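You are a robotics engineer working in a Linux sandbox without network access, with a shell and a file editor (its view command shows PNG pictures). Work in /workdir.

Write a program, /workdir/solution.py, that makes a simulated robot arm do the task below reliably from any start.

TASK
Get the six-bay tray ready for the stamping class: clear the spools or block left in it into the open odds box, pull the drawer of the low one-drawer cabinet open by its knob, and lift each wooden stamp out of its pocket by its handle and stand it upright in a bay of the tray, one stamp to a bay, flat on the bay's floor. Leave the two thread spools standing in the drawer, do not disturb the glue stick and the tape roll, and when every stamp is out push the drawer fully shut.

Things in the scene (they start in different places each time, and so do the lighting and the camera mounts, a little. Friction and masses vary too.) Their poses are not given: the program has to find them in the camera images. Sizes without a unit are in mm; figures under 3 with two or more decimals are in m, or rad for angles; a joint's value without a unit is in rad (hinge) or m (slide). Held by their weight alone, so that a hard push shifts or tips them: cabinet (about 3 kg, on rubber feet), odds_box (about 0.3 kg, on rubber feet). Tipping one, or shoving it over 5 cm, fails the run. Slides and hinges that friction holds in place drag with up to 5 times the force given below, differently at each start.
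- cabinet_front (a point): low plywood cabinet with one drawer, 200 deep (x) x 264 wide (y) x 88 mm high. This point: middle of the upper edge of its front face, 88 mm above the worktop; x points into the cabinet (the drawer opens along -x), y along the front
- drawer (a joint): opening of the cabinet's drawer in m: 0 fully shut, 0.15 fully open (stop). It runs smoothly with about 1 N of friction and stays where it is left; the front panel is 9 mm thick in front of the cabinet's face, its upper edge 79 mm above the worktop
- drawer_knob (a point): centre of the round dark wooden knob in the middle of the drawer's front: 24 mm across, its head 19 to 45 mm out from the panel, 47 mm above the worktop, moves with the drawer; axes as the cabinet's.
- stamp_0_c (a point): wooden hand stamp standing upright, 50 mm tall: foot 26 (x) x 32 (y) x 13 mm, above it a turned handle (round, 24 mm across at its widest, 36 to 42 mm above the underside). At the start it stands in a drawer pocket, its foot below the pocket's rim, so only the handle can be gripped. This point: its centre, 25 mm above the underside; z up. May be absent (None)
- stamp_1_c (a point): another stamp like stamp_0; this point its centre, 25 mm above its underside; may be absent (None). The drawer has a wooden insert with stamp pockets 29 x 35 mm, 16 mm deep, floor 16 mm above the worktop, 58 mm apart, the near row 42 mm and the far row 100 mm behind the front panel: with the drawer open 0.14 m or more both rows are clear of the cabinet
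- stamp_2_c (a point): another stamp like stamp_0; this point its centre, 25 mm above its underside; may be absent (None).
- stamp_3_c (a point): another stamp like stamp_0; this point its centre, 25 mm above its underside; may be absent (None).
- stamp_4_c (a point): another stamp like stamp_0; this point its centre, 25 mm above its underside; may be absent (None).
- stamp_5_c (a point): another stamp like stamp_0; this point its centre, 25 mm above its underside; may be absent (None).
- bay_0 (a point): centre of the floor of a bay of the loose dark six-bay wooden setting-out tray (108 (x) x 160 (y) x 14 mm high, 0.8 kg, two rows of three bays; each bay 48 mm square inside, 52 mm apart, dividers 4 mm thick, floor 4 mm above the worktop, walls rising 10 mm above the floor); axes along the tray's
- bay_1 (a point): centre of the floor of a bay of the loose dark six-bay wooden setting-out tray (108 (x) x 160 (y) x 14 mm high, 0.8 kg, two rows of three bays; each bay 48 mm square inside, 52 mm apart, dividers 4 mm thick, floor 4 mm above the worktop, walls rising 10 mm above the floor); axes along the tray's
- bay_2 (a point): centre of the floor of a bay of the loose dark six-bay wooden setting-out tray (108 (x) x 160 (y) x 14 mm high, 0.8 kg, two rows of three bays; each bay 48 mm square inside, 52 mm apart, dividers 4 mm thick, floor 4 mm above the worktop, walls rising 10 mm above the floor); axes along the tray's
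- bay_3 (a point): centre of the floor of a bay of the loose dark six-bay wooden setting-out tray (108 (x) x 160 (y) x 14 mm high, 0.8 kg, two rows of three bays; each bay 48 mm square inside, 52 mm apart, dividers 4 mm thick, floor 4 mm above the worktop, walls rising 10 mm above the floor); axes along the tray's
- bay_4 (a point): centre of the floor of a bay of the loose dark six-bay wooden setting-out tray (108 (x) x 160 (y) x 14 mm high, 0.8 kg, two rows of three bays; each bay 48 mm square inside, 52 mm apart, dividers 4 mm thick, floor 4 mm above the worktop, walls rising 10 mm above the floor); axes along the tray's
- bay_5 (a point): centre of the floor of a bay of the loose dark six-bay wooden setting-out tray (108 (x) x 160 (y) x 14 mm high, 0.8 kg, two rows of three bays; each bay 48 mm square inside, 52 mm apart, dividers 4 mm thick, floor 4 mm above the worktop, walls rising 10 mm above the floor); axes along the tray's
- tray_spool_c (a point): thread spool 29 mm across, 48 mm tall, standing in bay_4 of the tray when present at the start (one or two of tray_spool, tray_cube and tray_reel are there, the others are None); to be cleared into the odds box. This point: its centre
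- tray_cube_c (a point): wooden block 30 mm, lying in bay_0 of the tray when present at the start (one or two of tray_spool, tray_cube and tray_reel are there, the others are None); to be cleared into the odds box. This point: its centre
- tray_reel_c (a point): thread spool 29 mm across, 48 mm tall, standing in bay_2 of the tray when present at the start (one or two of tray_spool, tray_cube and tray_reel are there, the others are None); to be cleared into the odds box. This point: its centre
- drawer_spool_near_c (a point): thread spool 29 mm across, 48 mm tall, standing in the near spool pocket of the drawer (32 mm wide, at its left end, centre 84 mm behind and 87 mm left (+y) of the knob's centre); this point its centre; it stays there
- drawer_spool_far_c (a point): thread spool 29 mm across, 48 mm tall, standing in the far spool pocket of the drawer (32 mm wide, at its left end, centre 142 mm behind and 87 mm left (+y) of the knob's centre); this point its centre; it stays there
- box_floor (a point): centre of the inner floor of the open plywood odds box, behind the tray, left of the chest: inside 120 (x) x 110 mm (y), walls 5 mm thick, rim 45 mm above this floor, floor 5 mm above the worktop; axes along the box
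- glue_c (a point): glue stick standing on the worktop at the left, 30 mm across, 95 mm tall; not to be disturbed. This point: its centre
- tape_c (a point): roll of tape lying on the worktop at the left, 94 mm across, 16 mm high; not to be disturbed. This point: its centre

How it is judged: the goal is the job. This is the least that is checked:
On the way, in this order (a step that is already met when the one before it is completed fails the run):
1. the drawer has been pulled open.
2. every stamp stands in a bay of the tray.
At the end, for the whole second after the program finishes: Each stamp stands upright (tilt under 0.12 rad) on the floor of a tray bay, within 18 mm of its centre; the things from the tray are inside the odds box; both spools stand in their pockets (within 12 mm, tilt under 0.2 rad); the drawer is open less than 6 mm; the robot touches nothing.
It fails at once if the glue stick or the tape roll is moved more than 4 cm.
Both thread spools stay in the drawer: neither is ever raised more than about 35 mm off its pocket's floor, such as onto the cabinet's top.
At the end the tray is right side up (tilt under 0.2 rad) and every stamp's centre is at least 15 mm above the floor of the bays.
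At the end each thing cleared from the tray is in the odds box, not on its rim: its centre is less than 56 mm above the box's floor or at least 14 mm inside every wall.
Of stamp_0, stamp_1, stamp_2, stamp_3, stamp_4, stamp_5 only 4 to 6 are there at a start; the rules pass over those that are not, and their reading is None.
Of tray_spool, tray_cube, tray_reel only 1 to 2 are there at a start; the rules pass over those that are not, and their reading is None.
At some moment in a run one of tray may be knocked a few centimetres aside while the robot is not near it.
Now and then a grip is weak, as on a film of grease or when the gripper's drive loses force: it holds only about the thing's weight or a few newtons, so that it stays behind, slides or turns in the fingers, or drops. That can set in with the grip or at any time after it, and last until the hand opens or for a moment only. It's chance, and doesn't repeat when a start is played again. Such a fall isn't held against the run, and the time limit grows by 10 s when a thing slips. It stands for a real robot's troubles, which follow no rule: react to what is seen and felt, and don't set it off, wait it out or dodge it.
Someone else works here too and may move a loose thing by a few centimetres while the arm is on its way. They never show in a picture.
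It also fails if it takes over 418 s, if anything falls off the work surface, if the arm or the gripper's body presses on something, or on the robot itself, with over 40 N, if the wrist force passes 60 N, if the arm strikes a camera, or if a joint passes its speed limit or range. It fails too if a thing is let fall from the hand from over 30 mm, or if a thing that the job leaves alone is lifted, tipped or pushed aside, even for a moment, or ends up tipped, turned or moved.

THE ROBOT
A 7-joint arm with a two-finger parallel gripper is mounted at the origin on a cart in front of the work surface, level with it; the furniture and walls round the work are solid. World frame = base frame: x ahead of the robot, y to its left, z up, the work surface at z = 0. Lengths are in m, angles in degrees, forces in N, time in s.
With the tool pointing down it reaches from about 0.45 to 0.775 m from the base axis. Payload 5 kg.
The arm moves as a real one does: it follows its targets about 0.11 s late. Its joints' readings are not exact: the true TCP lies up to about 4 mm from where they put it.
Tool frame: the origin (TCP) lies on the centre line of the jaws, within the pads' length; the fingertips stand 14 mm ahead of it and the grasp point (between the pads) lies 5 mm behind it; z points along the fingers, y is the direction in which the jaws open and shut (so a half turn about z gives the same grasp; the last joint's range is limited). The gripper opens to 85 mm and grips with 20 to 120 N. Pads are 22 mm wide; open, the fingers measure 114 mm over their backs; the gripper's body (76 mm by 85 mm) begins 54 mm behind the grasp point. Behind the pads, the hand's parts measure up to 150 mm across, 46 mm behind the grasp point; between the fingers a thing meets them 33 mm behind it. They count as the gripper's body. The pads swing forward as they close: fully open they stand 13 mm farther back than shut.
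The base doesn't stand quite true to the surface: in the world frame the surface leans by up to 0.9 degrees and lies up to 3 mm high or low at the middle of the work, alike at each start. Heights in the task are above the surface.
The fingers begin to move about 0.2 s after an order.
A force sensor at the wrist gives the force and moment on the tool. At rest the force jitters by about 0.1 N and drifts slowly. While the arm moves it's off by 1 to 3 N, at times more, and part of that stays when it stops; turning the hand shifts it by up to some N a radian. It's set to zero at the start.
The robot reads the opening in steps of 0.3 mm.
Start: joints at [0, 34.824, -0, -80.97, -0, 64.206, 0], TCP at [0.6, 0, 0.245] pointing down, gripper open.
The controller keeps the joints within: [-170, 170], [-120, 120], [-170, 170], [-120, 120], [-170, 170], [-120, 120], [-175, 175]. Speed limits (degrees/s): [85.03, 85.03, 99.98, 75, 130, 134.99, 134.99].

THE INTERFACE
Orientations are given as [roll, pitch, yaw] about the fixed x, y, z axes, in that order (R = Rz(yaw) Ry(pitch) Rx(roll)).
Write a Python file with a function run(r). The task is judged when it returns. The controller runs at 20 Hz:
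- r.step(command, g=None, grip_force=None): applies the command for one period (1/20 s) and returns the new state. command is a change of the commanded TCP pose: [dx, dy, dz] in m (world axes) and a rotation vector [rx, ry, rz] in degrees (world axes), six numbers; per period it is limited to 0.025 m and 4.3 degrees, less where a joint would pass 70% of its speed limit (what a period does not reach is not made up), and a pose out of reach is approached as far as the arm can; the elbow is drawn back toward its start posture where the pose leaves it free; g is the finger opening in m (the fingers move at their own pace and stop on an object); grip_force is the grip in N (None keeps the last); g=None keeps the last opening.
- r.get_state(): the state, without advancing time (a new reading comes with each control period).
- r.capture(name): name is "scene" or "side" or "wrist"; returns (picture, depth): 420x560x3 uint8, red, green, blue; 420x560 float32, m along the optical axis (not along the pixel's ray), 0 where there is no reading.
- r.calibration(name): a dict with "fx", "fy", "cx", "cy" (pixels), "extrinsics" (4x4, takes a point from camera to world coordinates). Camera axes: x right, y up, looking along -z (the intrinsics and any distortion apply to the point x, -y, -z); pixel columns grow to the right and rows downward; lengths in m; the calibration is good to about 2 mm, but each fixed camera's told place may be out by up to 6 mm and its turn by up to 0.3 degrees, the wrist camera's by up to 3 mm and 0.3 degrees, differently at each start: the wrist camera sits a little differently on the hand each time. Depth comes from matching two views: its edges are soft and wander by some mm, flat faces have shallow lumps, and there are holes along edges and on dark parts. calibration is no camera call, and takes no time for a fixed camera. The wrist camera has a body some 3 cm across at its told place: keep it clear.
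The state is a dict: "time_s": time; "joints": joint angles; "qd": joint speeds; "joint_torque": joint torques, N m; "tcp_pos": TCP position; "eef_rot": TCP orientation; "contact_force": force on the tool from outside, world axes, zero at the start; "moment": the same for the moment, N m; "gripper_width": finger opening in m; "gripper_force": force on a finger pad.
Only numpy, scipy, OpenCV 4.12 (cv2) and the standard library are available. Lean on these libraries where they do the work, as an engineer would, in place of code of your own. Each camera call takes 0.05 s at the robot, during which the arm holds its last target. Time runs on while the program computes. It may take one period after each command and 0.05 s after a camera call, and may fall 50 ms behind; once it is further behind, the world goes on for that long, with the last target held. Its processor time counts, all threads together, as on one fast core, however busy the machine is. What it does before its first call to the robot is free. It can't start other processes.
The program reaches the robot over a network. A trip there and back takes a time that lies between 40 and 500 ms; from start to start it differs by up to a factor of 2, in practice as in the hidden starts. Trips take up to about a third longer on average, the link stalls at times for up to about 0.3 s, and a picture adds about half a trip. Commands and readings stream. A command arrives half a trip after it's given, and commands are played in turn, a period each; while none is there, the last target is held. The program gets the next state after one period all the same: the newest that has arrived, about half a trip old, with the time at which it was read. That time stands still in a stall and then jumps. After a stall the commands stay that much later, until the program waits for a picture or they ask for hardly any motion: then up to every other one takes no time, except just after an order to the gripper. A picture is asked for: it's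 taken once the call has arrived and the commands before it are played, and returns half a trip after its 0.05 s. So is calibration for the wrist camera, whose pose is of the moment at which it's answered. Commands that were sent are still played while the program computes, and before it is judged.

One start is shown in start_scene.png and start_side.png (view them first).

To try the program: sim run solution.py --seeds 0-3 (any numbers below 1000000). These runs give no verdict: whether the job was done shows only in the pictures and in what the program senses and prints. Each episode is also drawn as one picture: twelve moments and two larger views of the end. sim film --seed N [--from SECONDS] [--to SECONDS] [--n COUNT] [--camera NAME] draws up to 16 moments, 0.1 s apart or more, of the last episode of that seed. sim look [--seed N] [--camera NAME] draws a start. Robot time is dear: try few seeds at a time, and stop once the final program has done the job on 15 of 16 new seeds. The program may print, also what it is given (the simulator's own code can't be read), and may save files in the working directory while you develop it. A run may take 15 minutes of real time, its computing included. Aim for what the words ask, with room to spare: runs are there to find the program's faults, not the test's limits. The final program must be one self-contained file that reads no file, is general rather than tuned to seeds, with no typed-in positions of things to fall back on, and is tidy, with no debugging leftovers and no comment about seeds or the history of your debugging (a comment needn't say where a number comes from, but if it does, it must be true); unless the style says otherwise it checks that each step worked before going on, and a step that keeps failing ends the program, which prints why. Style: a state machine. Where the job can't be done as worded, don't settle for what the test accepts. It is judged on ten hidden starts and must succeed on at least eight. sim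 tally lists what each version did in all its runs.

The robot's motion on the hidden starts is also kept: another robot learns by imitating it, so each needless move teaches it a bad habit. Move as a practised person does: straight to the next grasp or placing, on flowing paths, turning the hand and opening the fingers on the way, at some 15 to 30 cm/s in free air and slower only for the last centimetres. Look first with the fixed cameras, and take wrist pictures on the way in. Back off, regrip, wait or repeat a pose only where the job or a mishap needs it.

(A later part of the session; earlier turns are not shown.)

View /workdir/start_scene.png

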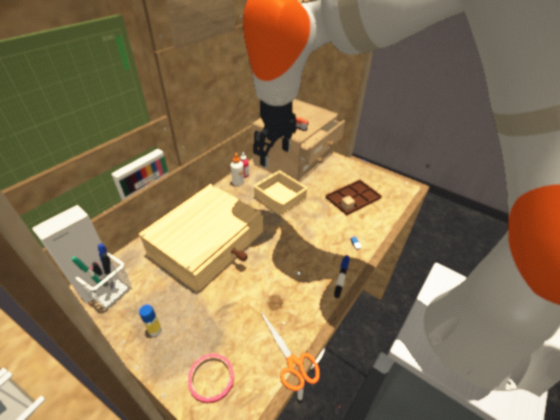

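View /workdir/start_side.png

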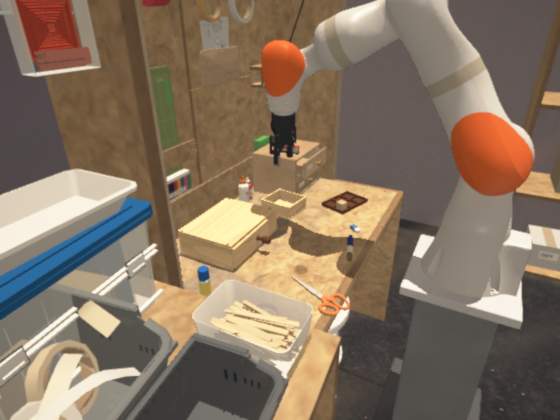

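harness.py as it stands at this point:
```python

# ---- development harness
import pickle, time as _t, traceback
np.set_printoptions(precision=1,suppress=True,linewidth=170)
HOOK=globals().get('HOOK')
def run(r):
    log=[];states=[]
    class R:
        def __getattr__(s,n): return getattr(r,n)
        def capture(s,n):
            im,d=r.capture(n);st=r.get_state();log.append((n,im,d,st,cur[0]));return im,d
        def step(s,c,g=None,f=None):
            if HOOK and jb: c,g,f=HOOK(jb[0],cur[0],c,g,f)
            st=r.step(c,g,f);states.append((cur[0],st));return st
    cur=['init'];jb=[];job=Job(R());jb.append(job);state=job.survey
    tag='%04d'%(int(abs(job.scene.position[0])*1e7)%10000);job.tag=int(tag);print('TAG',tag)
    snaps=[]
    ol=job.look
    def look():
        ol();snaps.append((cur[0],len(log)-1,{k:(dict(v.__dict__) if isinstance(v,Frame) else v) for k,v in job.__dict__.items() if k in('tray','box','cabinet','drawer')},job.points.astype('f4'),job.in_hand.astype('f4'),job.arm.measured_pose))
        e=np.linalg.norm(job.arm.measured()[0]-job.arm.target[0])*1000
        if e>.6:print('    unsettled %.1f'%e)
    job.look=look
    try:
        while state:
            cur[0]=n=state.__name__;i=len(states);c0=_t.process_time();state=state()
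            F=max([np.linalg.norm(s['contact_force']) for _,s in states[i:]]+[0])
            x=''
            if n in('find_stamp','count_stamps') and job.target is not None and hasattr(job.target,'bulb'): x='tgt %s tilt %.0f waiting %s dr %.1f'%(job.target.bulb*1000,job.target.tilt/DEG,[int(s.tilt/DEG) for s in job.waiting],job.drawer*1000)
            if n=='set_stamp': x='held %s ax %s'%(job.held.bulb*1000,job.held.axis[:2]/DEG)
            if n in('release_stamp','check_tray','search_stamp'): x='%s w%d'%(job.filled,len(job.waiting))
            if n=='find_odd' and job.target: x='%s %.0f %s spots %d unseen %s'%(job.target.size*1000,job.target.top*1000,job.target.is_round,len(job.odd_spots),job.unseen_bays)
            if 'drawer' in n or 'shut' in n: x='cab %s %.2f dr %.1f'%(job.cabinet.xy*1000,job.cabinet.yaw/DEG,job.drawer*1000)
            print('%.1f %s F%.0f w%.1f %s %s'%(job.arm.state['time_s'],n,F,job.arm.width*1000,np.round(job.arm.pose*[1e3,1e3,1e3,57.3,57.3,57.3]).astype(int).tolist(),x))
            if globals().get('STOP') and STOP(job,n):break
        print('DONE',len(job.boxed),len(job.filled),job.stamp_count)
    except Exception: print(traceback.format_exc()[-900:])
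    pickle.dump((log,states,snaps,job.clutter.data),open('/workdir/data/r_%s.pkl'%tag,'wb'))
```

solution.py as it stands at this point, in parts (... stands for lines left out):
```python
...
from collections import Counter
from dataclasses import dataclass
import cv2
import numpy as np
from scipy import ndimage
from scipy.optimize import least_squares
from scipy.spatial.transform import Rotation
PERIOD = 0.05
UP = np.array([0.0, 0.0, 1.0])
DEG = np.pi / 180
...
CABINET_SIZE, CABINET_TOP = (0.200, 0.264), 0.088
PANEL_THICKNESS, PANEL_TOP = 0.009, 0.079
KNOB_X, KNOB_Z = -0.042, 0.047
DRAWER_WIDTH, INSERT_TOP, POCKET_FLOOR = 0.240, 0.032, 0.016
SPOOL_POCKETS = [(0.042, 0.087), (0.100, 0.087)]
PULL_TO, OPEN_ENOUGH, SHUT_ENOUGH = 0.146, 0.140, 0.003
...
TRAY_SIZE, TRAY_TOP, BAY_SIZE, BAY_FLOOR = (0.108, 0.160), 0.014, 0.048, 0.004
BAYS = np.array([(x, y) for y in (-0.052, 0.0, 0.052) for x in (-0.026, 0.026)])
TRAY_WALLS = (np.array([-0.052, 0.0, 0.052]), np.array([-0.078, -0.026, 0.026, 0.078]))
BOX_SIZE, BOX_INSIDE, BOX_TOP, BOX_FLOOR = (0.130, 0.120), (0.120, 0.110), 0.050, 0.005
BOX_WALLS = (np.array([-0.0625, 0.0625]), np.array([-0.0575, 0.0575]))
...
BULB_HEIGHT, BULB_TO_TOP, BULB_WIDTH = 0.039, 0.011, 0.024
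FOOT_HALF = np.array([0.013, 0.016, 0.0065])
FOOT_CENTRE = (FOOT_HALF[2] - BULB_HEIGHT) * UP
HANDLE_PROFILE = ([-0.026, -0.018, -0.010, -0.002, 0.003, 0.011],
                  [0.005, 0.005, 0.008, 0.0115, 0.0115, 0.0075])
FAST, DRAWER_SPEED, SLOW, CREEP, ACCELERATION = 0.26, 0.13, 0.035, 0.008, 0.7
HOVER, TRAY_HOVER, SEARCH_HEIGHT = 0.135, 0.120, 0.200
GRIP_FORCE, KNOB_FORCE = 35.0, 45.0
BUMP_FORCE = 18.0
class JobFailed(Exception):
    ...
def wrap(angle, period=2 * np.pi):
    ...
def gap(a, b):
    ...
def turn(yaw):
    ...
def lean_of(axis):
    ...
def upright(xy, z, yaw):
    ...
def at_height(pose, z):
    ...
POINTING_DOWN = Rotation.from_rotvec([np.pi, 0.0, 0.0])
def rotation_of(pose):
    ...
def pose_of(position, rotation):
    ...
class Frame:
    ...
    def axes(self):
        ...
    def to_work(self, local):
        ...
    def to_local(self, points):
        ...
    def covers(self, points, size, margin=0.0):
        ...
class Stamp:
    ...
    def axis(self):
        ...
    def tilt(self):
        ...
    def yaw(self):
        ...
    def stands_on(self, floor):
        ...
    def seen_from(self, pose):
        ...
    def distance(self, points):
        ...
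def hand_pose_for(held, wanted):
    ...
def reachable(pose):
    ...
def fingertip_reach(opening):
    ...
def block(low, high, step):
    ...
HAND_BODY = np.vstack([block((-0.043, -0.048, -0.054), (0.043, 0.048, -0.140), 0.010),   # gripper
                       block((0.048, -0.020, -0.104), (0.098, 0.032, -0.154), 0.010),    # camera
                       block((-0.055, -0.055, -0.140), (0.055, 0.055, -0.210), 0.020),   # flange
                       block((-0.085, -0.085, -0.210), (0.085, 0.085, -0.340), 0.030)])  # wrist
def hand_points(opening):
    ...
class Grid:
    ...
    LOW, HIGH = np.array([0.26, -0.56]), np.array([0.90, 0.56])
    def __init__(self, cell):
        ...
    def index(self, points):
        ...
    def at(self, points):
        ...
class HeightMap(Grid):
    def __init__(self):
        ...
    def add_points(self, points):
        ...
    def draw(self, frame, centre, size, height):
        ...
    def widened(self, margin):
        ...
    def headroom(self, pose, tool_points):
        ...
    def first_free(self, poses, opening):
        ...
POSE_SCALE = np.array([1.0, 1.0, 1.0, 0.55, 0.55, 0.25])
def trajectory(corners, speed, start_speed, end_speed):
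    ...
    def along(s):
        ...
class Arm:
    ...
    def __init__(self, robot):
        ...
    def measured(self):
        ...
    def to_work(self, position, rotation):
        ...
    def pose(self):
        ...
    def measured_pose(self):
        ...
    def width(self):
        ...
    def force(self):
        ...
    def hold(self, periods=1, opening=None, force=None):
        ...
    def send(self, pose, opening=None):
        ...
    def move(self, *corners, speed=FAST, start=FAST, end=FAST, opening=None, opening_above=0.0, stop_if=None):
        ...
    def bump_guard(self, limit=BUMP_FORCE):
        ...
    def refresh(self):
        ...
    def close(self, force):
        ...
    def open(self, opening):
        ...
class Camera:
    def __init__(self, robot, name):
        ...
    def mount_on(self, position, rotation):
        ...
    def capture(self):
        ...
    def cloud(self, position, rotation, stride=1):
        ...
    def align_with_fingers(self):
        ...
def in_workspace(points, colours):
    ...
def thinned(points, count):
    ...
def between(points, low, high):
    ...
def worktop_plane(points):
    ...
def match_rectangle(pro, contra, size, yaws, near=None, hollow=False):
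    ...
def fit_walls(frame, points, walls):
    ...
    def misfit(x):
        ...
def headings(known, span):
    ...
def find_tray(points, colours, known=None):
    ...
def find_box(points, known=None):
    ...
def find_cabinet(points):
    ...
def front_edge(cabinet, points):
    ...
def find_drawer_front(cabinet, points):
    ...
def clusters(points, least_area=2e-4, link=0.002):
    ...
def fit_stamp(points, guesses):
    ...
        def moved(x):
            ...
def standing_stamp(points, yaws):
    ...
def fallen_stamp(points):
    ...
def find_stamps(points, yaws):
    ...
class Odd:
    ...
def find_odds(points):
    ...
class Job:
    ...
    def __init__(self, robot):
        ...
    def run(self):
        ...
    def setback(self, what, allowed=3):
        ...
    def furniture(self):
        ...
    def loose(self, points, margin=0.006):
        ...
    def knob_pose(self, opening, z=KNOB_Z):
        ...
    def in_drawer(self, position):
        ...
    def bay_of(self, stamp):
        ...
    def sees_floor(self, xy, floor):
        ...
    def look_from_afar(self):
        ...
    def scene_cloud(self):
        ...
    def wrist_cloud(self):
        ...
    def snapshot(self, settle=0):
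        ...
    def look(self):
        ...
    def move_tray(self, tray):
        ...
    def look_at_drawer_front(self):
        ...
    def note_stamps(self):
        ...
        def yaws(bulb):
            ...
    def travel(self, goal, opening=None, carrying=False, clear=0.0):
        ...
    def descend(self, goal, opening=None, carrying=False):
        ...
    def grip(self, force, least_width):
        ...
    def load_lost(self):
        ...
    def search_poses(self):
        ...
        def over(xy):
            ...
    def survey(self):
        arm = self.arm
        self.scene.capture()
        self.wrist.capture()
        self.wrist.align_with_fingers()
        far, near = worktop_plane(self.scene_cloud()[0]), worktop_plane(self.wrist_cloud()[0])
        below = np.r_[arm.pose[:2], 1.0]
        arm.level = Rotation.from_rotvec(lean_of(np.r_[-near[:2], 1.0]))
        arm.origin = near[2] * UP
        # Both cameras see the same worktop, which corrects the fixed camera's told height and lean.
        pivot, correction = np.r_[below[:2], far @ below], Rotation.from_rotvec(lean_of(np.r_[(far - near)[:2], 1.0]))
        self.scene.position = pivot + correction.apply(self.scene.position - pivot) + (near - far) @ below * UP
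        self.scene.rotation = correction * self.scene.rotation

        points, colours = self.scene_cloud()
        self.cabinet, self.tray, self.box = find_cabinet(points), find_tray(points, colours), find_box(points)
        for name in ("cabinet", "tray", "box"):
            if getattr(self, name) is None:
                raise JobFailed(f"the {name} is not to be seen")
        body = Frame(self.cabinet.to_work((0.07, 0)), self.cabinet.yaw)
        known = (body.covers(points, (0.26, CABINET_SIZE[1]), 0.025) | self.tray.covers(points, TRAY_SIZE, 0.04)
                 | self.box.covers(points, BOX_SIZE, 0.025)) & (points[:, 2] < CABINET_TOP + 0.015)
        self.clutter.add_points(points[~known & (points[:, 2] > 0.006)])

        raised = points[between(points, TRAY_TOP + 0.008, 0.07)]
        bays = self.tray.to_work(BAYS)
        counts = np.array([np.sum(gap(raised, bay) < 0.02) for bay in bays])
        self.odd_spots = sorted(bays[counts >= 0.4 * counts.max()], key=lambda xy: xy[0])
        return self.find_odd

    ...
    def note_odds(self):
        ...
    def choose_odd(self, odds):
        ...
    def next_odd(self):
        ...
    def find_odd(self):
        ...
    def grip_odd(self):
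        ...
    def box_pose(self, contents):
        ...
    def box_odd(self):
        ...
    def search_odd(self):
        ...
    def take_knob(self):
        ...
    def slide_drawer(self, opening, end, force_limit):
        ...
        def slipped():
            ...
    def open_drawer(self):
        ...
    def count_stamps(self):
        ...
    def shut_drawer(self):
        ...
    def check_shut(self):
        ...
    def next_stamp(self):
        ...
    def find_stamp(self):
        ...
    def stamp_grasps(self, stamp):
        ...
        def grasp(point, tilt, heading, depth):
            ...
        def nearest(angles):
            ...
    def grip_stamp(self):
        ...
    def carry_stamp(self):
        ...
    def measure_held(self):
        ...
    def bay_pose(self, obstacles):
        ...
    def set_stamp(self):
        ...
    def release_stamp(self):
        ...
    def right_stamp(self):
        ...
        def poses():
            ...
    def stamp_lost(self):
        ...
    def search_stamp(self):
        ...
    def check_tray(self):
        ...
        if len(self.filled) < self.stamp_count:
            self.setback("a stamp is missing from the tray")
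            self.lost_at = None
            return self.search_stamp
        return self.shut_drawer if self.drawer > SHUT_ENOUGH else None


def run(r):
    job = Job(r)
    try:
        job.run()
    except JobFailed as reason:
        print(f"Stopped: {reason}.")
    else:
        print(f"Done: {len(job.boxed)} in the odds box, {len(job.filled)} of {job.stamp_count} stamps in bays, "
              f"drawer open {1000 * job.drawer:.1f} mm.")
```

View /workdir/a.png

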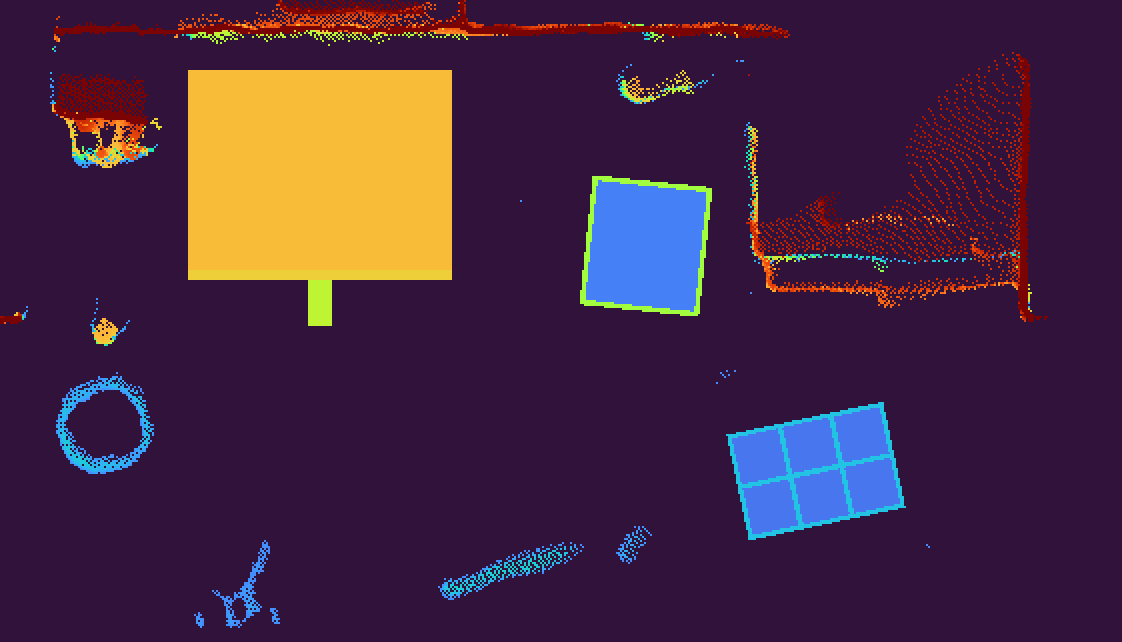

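```bash
cd /workdir; python3 - <<'E'
s=open('solution.py').read()
s=s.replace("self.clutter.add_points(points[~known & (points[:, 2] > 0.006)])","self.clutter = HeightMap().add_points(points[~known & (points[:, 2] > 0.008)]).widened(0.004)")
s=s.replace("def run(r):\n    job","def run(r):\n    cv2.setNumThreads(1)\n    job")
open('solution.py','w').write(s)
E
sed -i "s/'knob10',//; s/^class F:/cv2.setNumThreads(1)\nclass F:/" off.py; sed -i 's/^    log=\[\];states/    cv2.setNumThreads(1)\n&/' harness.py
OPENBLAS_NUM_THREADS=1 python3 -m cProfile -s tottime off.py | head -90 | cut -c1-330; env | grep -i thread
```

```text
[635.9 224.1  12. ] [ 445. -305.   -6.] [ 660. -110.    3.] 2 [  74.1    8.  -128.5] 0.41
[610.4 191.8   0. ] [ 450. -270.  -21.] [645. -80.  -6.] 2 [  75.4    5.7 -130.1] 0.38
[603.6 169.7   6. ] [ 435. -305.  -15.] [ 665. -110.    0.] 2 [  72.6    5.9 -127.5] 0.37
[629.2 185.2  -3. ] [ 455. -255.   12.] [645. -70.  -9.] 1 [  74.6    4.9 -128.2] 0.37
[649.7 230.7   0. ] [ 430. -310.  -21.] [640. -65.  -6.] 1 [  71.     5.4 -130.5] 0.38
[656.8 213.6  -3. ] [ 455. -315.  -15.] [665. -90.   0.] 1 [  73.     6.1 -132.2] 0.34
[635.7 186.7   3. ] [ 475. -280.   -9.] [ 665. -100.    9.] 2 [  73.     5.1 -126.8] 0.35
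[630.1 240.3   0. ] [ 430. -255.   12.] [655. -85.  -6.] 1 [  72.8    6.8 -127.7] 0.35
[635.4 224.1  12. ] [ 445. -305.   -3.]
tray18 [ 437.4 -310.4   -4. ] [(array([ 406.8, -362.8,   14.7]), array([27. , 27.3]), 52, np.True_), (array([ 417.2, -256. ,   87.3]), array([29.7, 29. ]), 34, np.False_)] set()
      t 0.127 0.149
tray12 [ 437.8 -310.4   -4. ] [(array([ 422. , -256.7,   82. ]), array([28.8, 20.4]), 34, np.False_)] set()
      t 0.124 0.134
tray09 [ 437.9 -310.3   -4. ] [] set()
      t 0.125 0.141
tray14 [ 437.5 -310.3   -3.9] [(array([ 407.8, -364.4,   22.8]), array([28.6, 23.4]), 52, np.True_), (array([ 418.3, -256.3,   86.9]), array([28.6, 29. ]), 34, np.False_)] set()
      t 0.127 0.139
knob [629.8 224.1  10.8] 0.0
      t 0.020 0.058
      t 0.020 0.020
open [629.7 224.7  11.2] 0.14664536302801082
      t 0.020 0.044
dr18 [array([-48. , -87.3,  53.4,   1.2]), array([-47.7,  27.5,  53.4,   2.2]), array([-105.4,  -29.7,   53. ,    1.4]), array([-105.4,   27.7,   53.3,    0.9])]
      t 0.020 0.109
dr13 [array([-47.9, -87.3,  53.5,   3.6]), array([-48.3,  27.4,  53.6,   2.4]), array([-105.1,  -30. ,   53.3,    3.6]), array([-105.4,   27.7,   53.2,    2.7])]
      t 0.020 0.106
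dr11 [array([-48. , -87.1,  53.4,   0.6]), array([-47.8,  27.3,  53.5,   1.4]), array([-105.3,   27.6,   53.3,    1.6])]
      t 0.019 0.094
lift [ 2.9  0.3 -0. ] [ 0.5 -0.7  0.8] [ 437.5 -310.3   -3.9]
      t 0.018 0.052
held [ 2.8  0.1 -0. ] [ 0.2 -0.   3.6] [ 437.3 -310.5   -3.8]
      t 0.124 0.159
[630.5 181.8   0. ] [ 455. -255.   12.]
tray18 [ 459.8 -260.4   10.7] [(array([ 425.7, -213.3,    1.2]), array([29.1, 28.9]), 34, np.False_)] set()
      t 0.122 0.146
tray12 [ 460.3 -260.8   10.9] [(array([ 425.3, -213.8,    2.1]), array([28.6, 29.8]), 34, np.False_)] set()
      t 0.130 0.141
tray09 [ 460.5 -260.7   10.8] [] set()
      t 0.142 0.152
tray14 [ 460.1 -260.5   10.8] [(array([ 424.7, -213.4,   89.6]), array([28. , 30.7]), 34, np.False_)] set()
      t 0.131 0.142
knob [636.5 186.4  -2.5] 0.0
      t 0.025 0.065
      t 0.019 0.019
open [636.5 186.4  -2.4] 0.14639089031280472
      t 0.022 0.054
dr18 [array([-47.7,  28.4,  53.4,   1.3]), array([-47.7, -28.7,  53.4,   1.7]), array([-46.9, -86.8,  53.4,   2.1]), array([-105. ,   28. ,   53.4,    3.5]), array([-104.9,  -28.7,   53.3,    3.2]), array([-105.2,  -87.1,   53.4,    1.8])]
      t 0.023 0.238
dr13 [array([-47.8,  28.4,  53.6,   0.4]), array([-47.7, -28.7,  53.6,   1.5]), array([-47.5, -87. ,  53.5,   3.1]), array([-105.4,   28.3,   53.4,    1.6]), array([-105.8,  -29.3,   53.6,    1.1]), array([-105. ,  -86.9,   53.3,    3.3])]
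      t 0.034 0.254
dr11 [array([-48. ,  28.3,  53.6,   2.4]), array([-48. , -28.9,  53.7,   1.5]), array([-47.6, -86.6,  53.6,   2.3]), array([-105.5,   28. ,   53.4,    1.5]), array([-105.3,  -86.8,   53.4,    2.6])]
      t 0.030 0.216
lift [ 0.5 -0.1  0.5] [ 1.  -0.5 -0.3] [ 460.1 -260.5   10.8]
      t 0.032 0.062
held [ 0.5 -0.1  0.4] [ 0.4 -0.7  0.1] [ 460.  -260.6   10.8]
      t 0.161 0.179
         910651 function calls (892245 primitive calls) in 8.685 seconds

   Ordered by: internal time

   ncalls  tottime  percall  cumtime  percall filename:lineno(function)
     1410    2.063    0.001    2.063    0.001 {matchTemplate}
       10    0.652    0.065    0.652    0.065 {built-in method _pickle.load}
       58    0.607    0.010    0.616    0.011 solution.py:400(cloud)
    11504    0.565    0.000    0.565    0.000 {method 'reduce' of 'numpy.ufunc' objects}
       58    0.359    0.006    0.460    0.008 solution.py:432(in_workspace)
     1784    0.255    0.000    0.281    0.000 solution.py:107(to_local)
       20    0.230    0.012    0.231    0.012 _shape_base_impl.py:676(dstack)
       10    0.171    0.017    0.326    0.033 solution.py:407(align_with_fingers)
       38    0.167    0.004    0.567    0.015 solution.py:748(wrist_cloud)
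       40    0.165    0.004    2.795    0.070 solution.py:456(match_rectangle)
    91/88    0.151    0.002    0.155    0.002 {built-in method _imp.create_dynamic}
       60    0.116    0.002    0.117    0.002 numeric.py:1779(indices)
     1234    0.114    0.000    0.394    0.000 solution.py:139(distance)
       40    0.108    0.003    0.108    0.003 {built-in method scipy.ndimage._nd_image.binary_erosion}
     2872    0.102    0.000    0.135    0.000 _index_tricks_impl.py:344(__getitem__)
       20    0.089    0.004    0.578    0.029 solution.py:378(__init__)
       20    0.084    0.004    0.862    0.043 solution.py:742(scene_cloud)
      240    0.083    0.000    0.127    0.001 solution.py:209(index)
       48    0.076    0.002    0.076    0.002 {medianBlur}
       60    0.072    0.001    0.189    0.003 _index_tricks_impl.py:147(__getitem__)
      505    0.069    0.000    0.069    0.000 {built-in method marshal.loads}
     1206    0.065    0.000    0.065    0.000 solution.py:582(moved)
     4349    0.064    0.000    0.176    0.000 _linalg.py:2623(norm)
       40    0.062    0.002    0.062    0.002 {built-in method builtins.compile}
      196    0.054    0.000    0.055    0.000 numeric.py:171(ones)
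     5889    0.053    0.000    0.053    0.000 {method 'astype' of 'numpy.ndarray' objects}
      360    0.048    0.000    0.128    0.000 solution.py:56(gap)
     1410    0.047    0.000    0.047    0.000 {minMaxLoc}
     3702    0.047    0.000    0.181    0.000 solution.py:145(<genexpr>)
```

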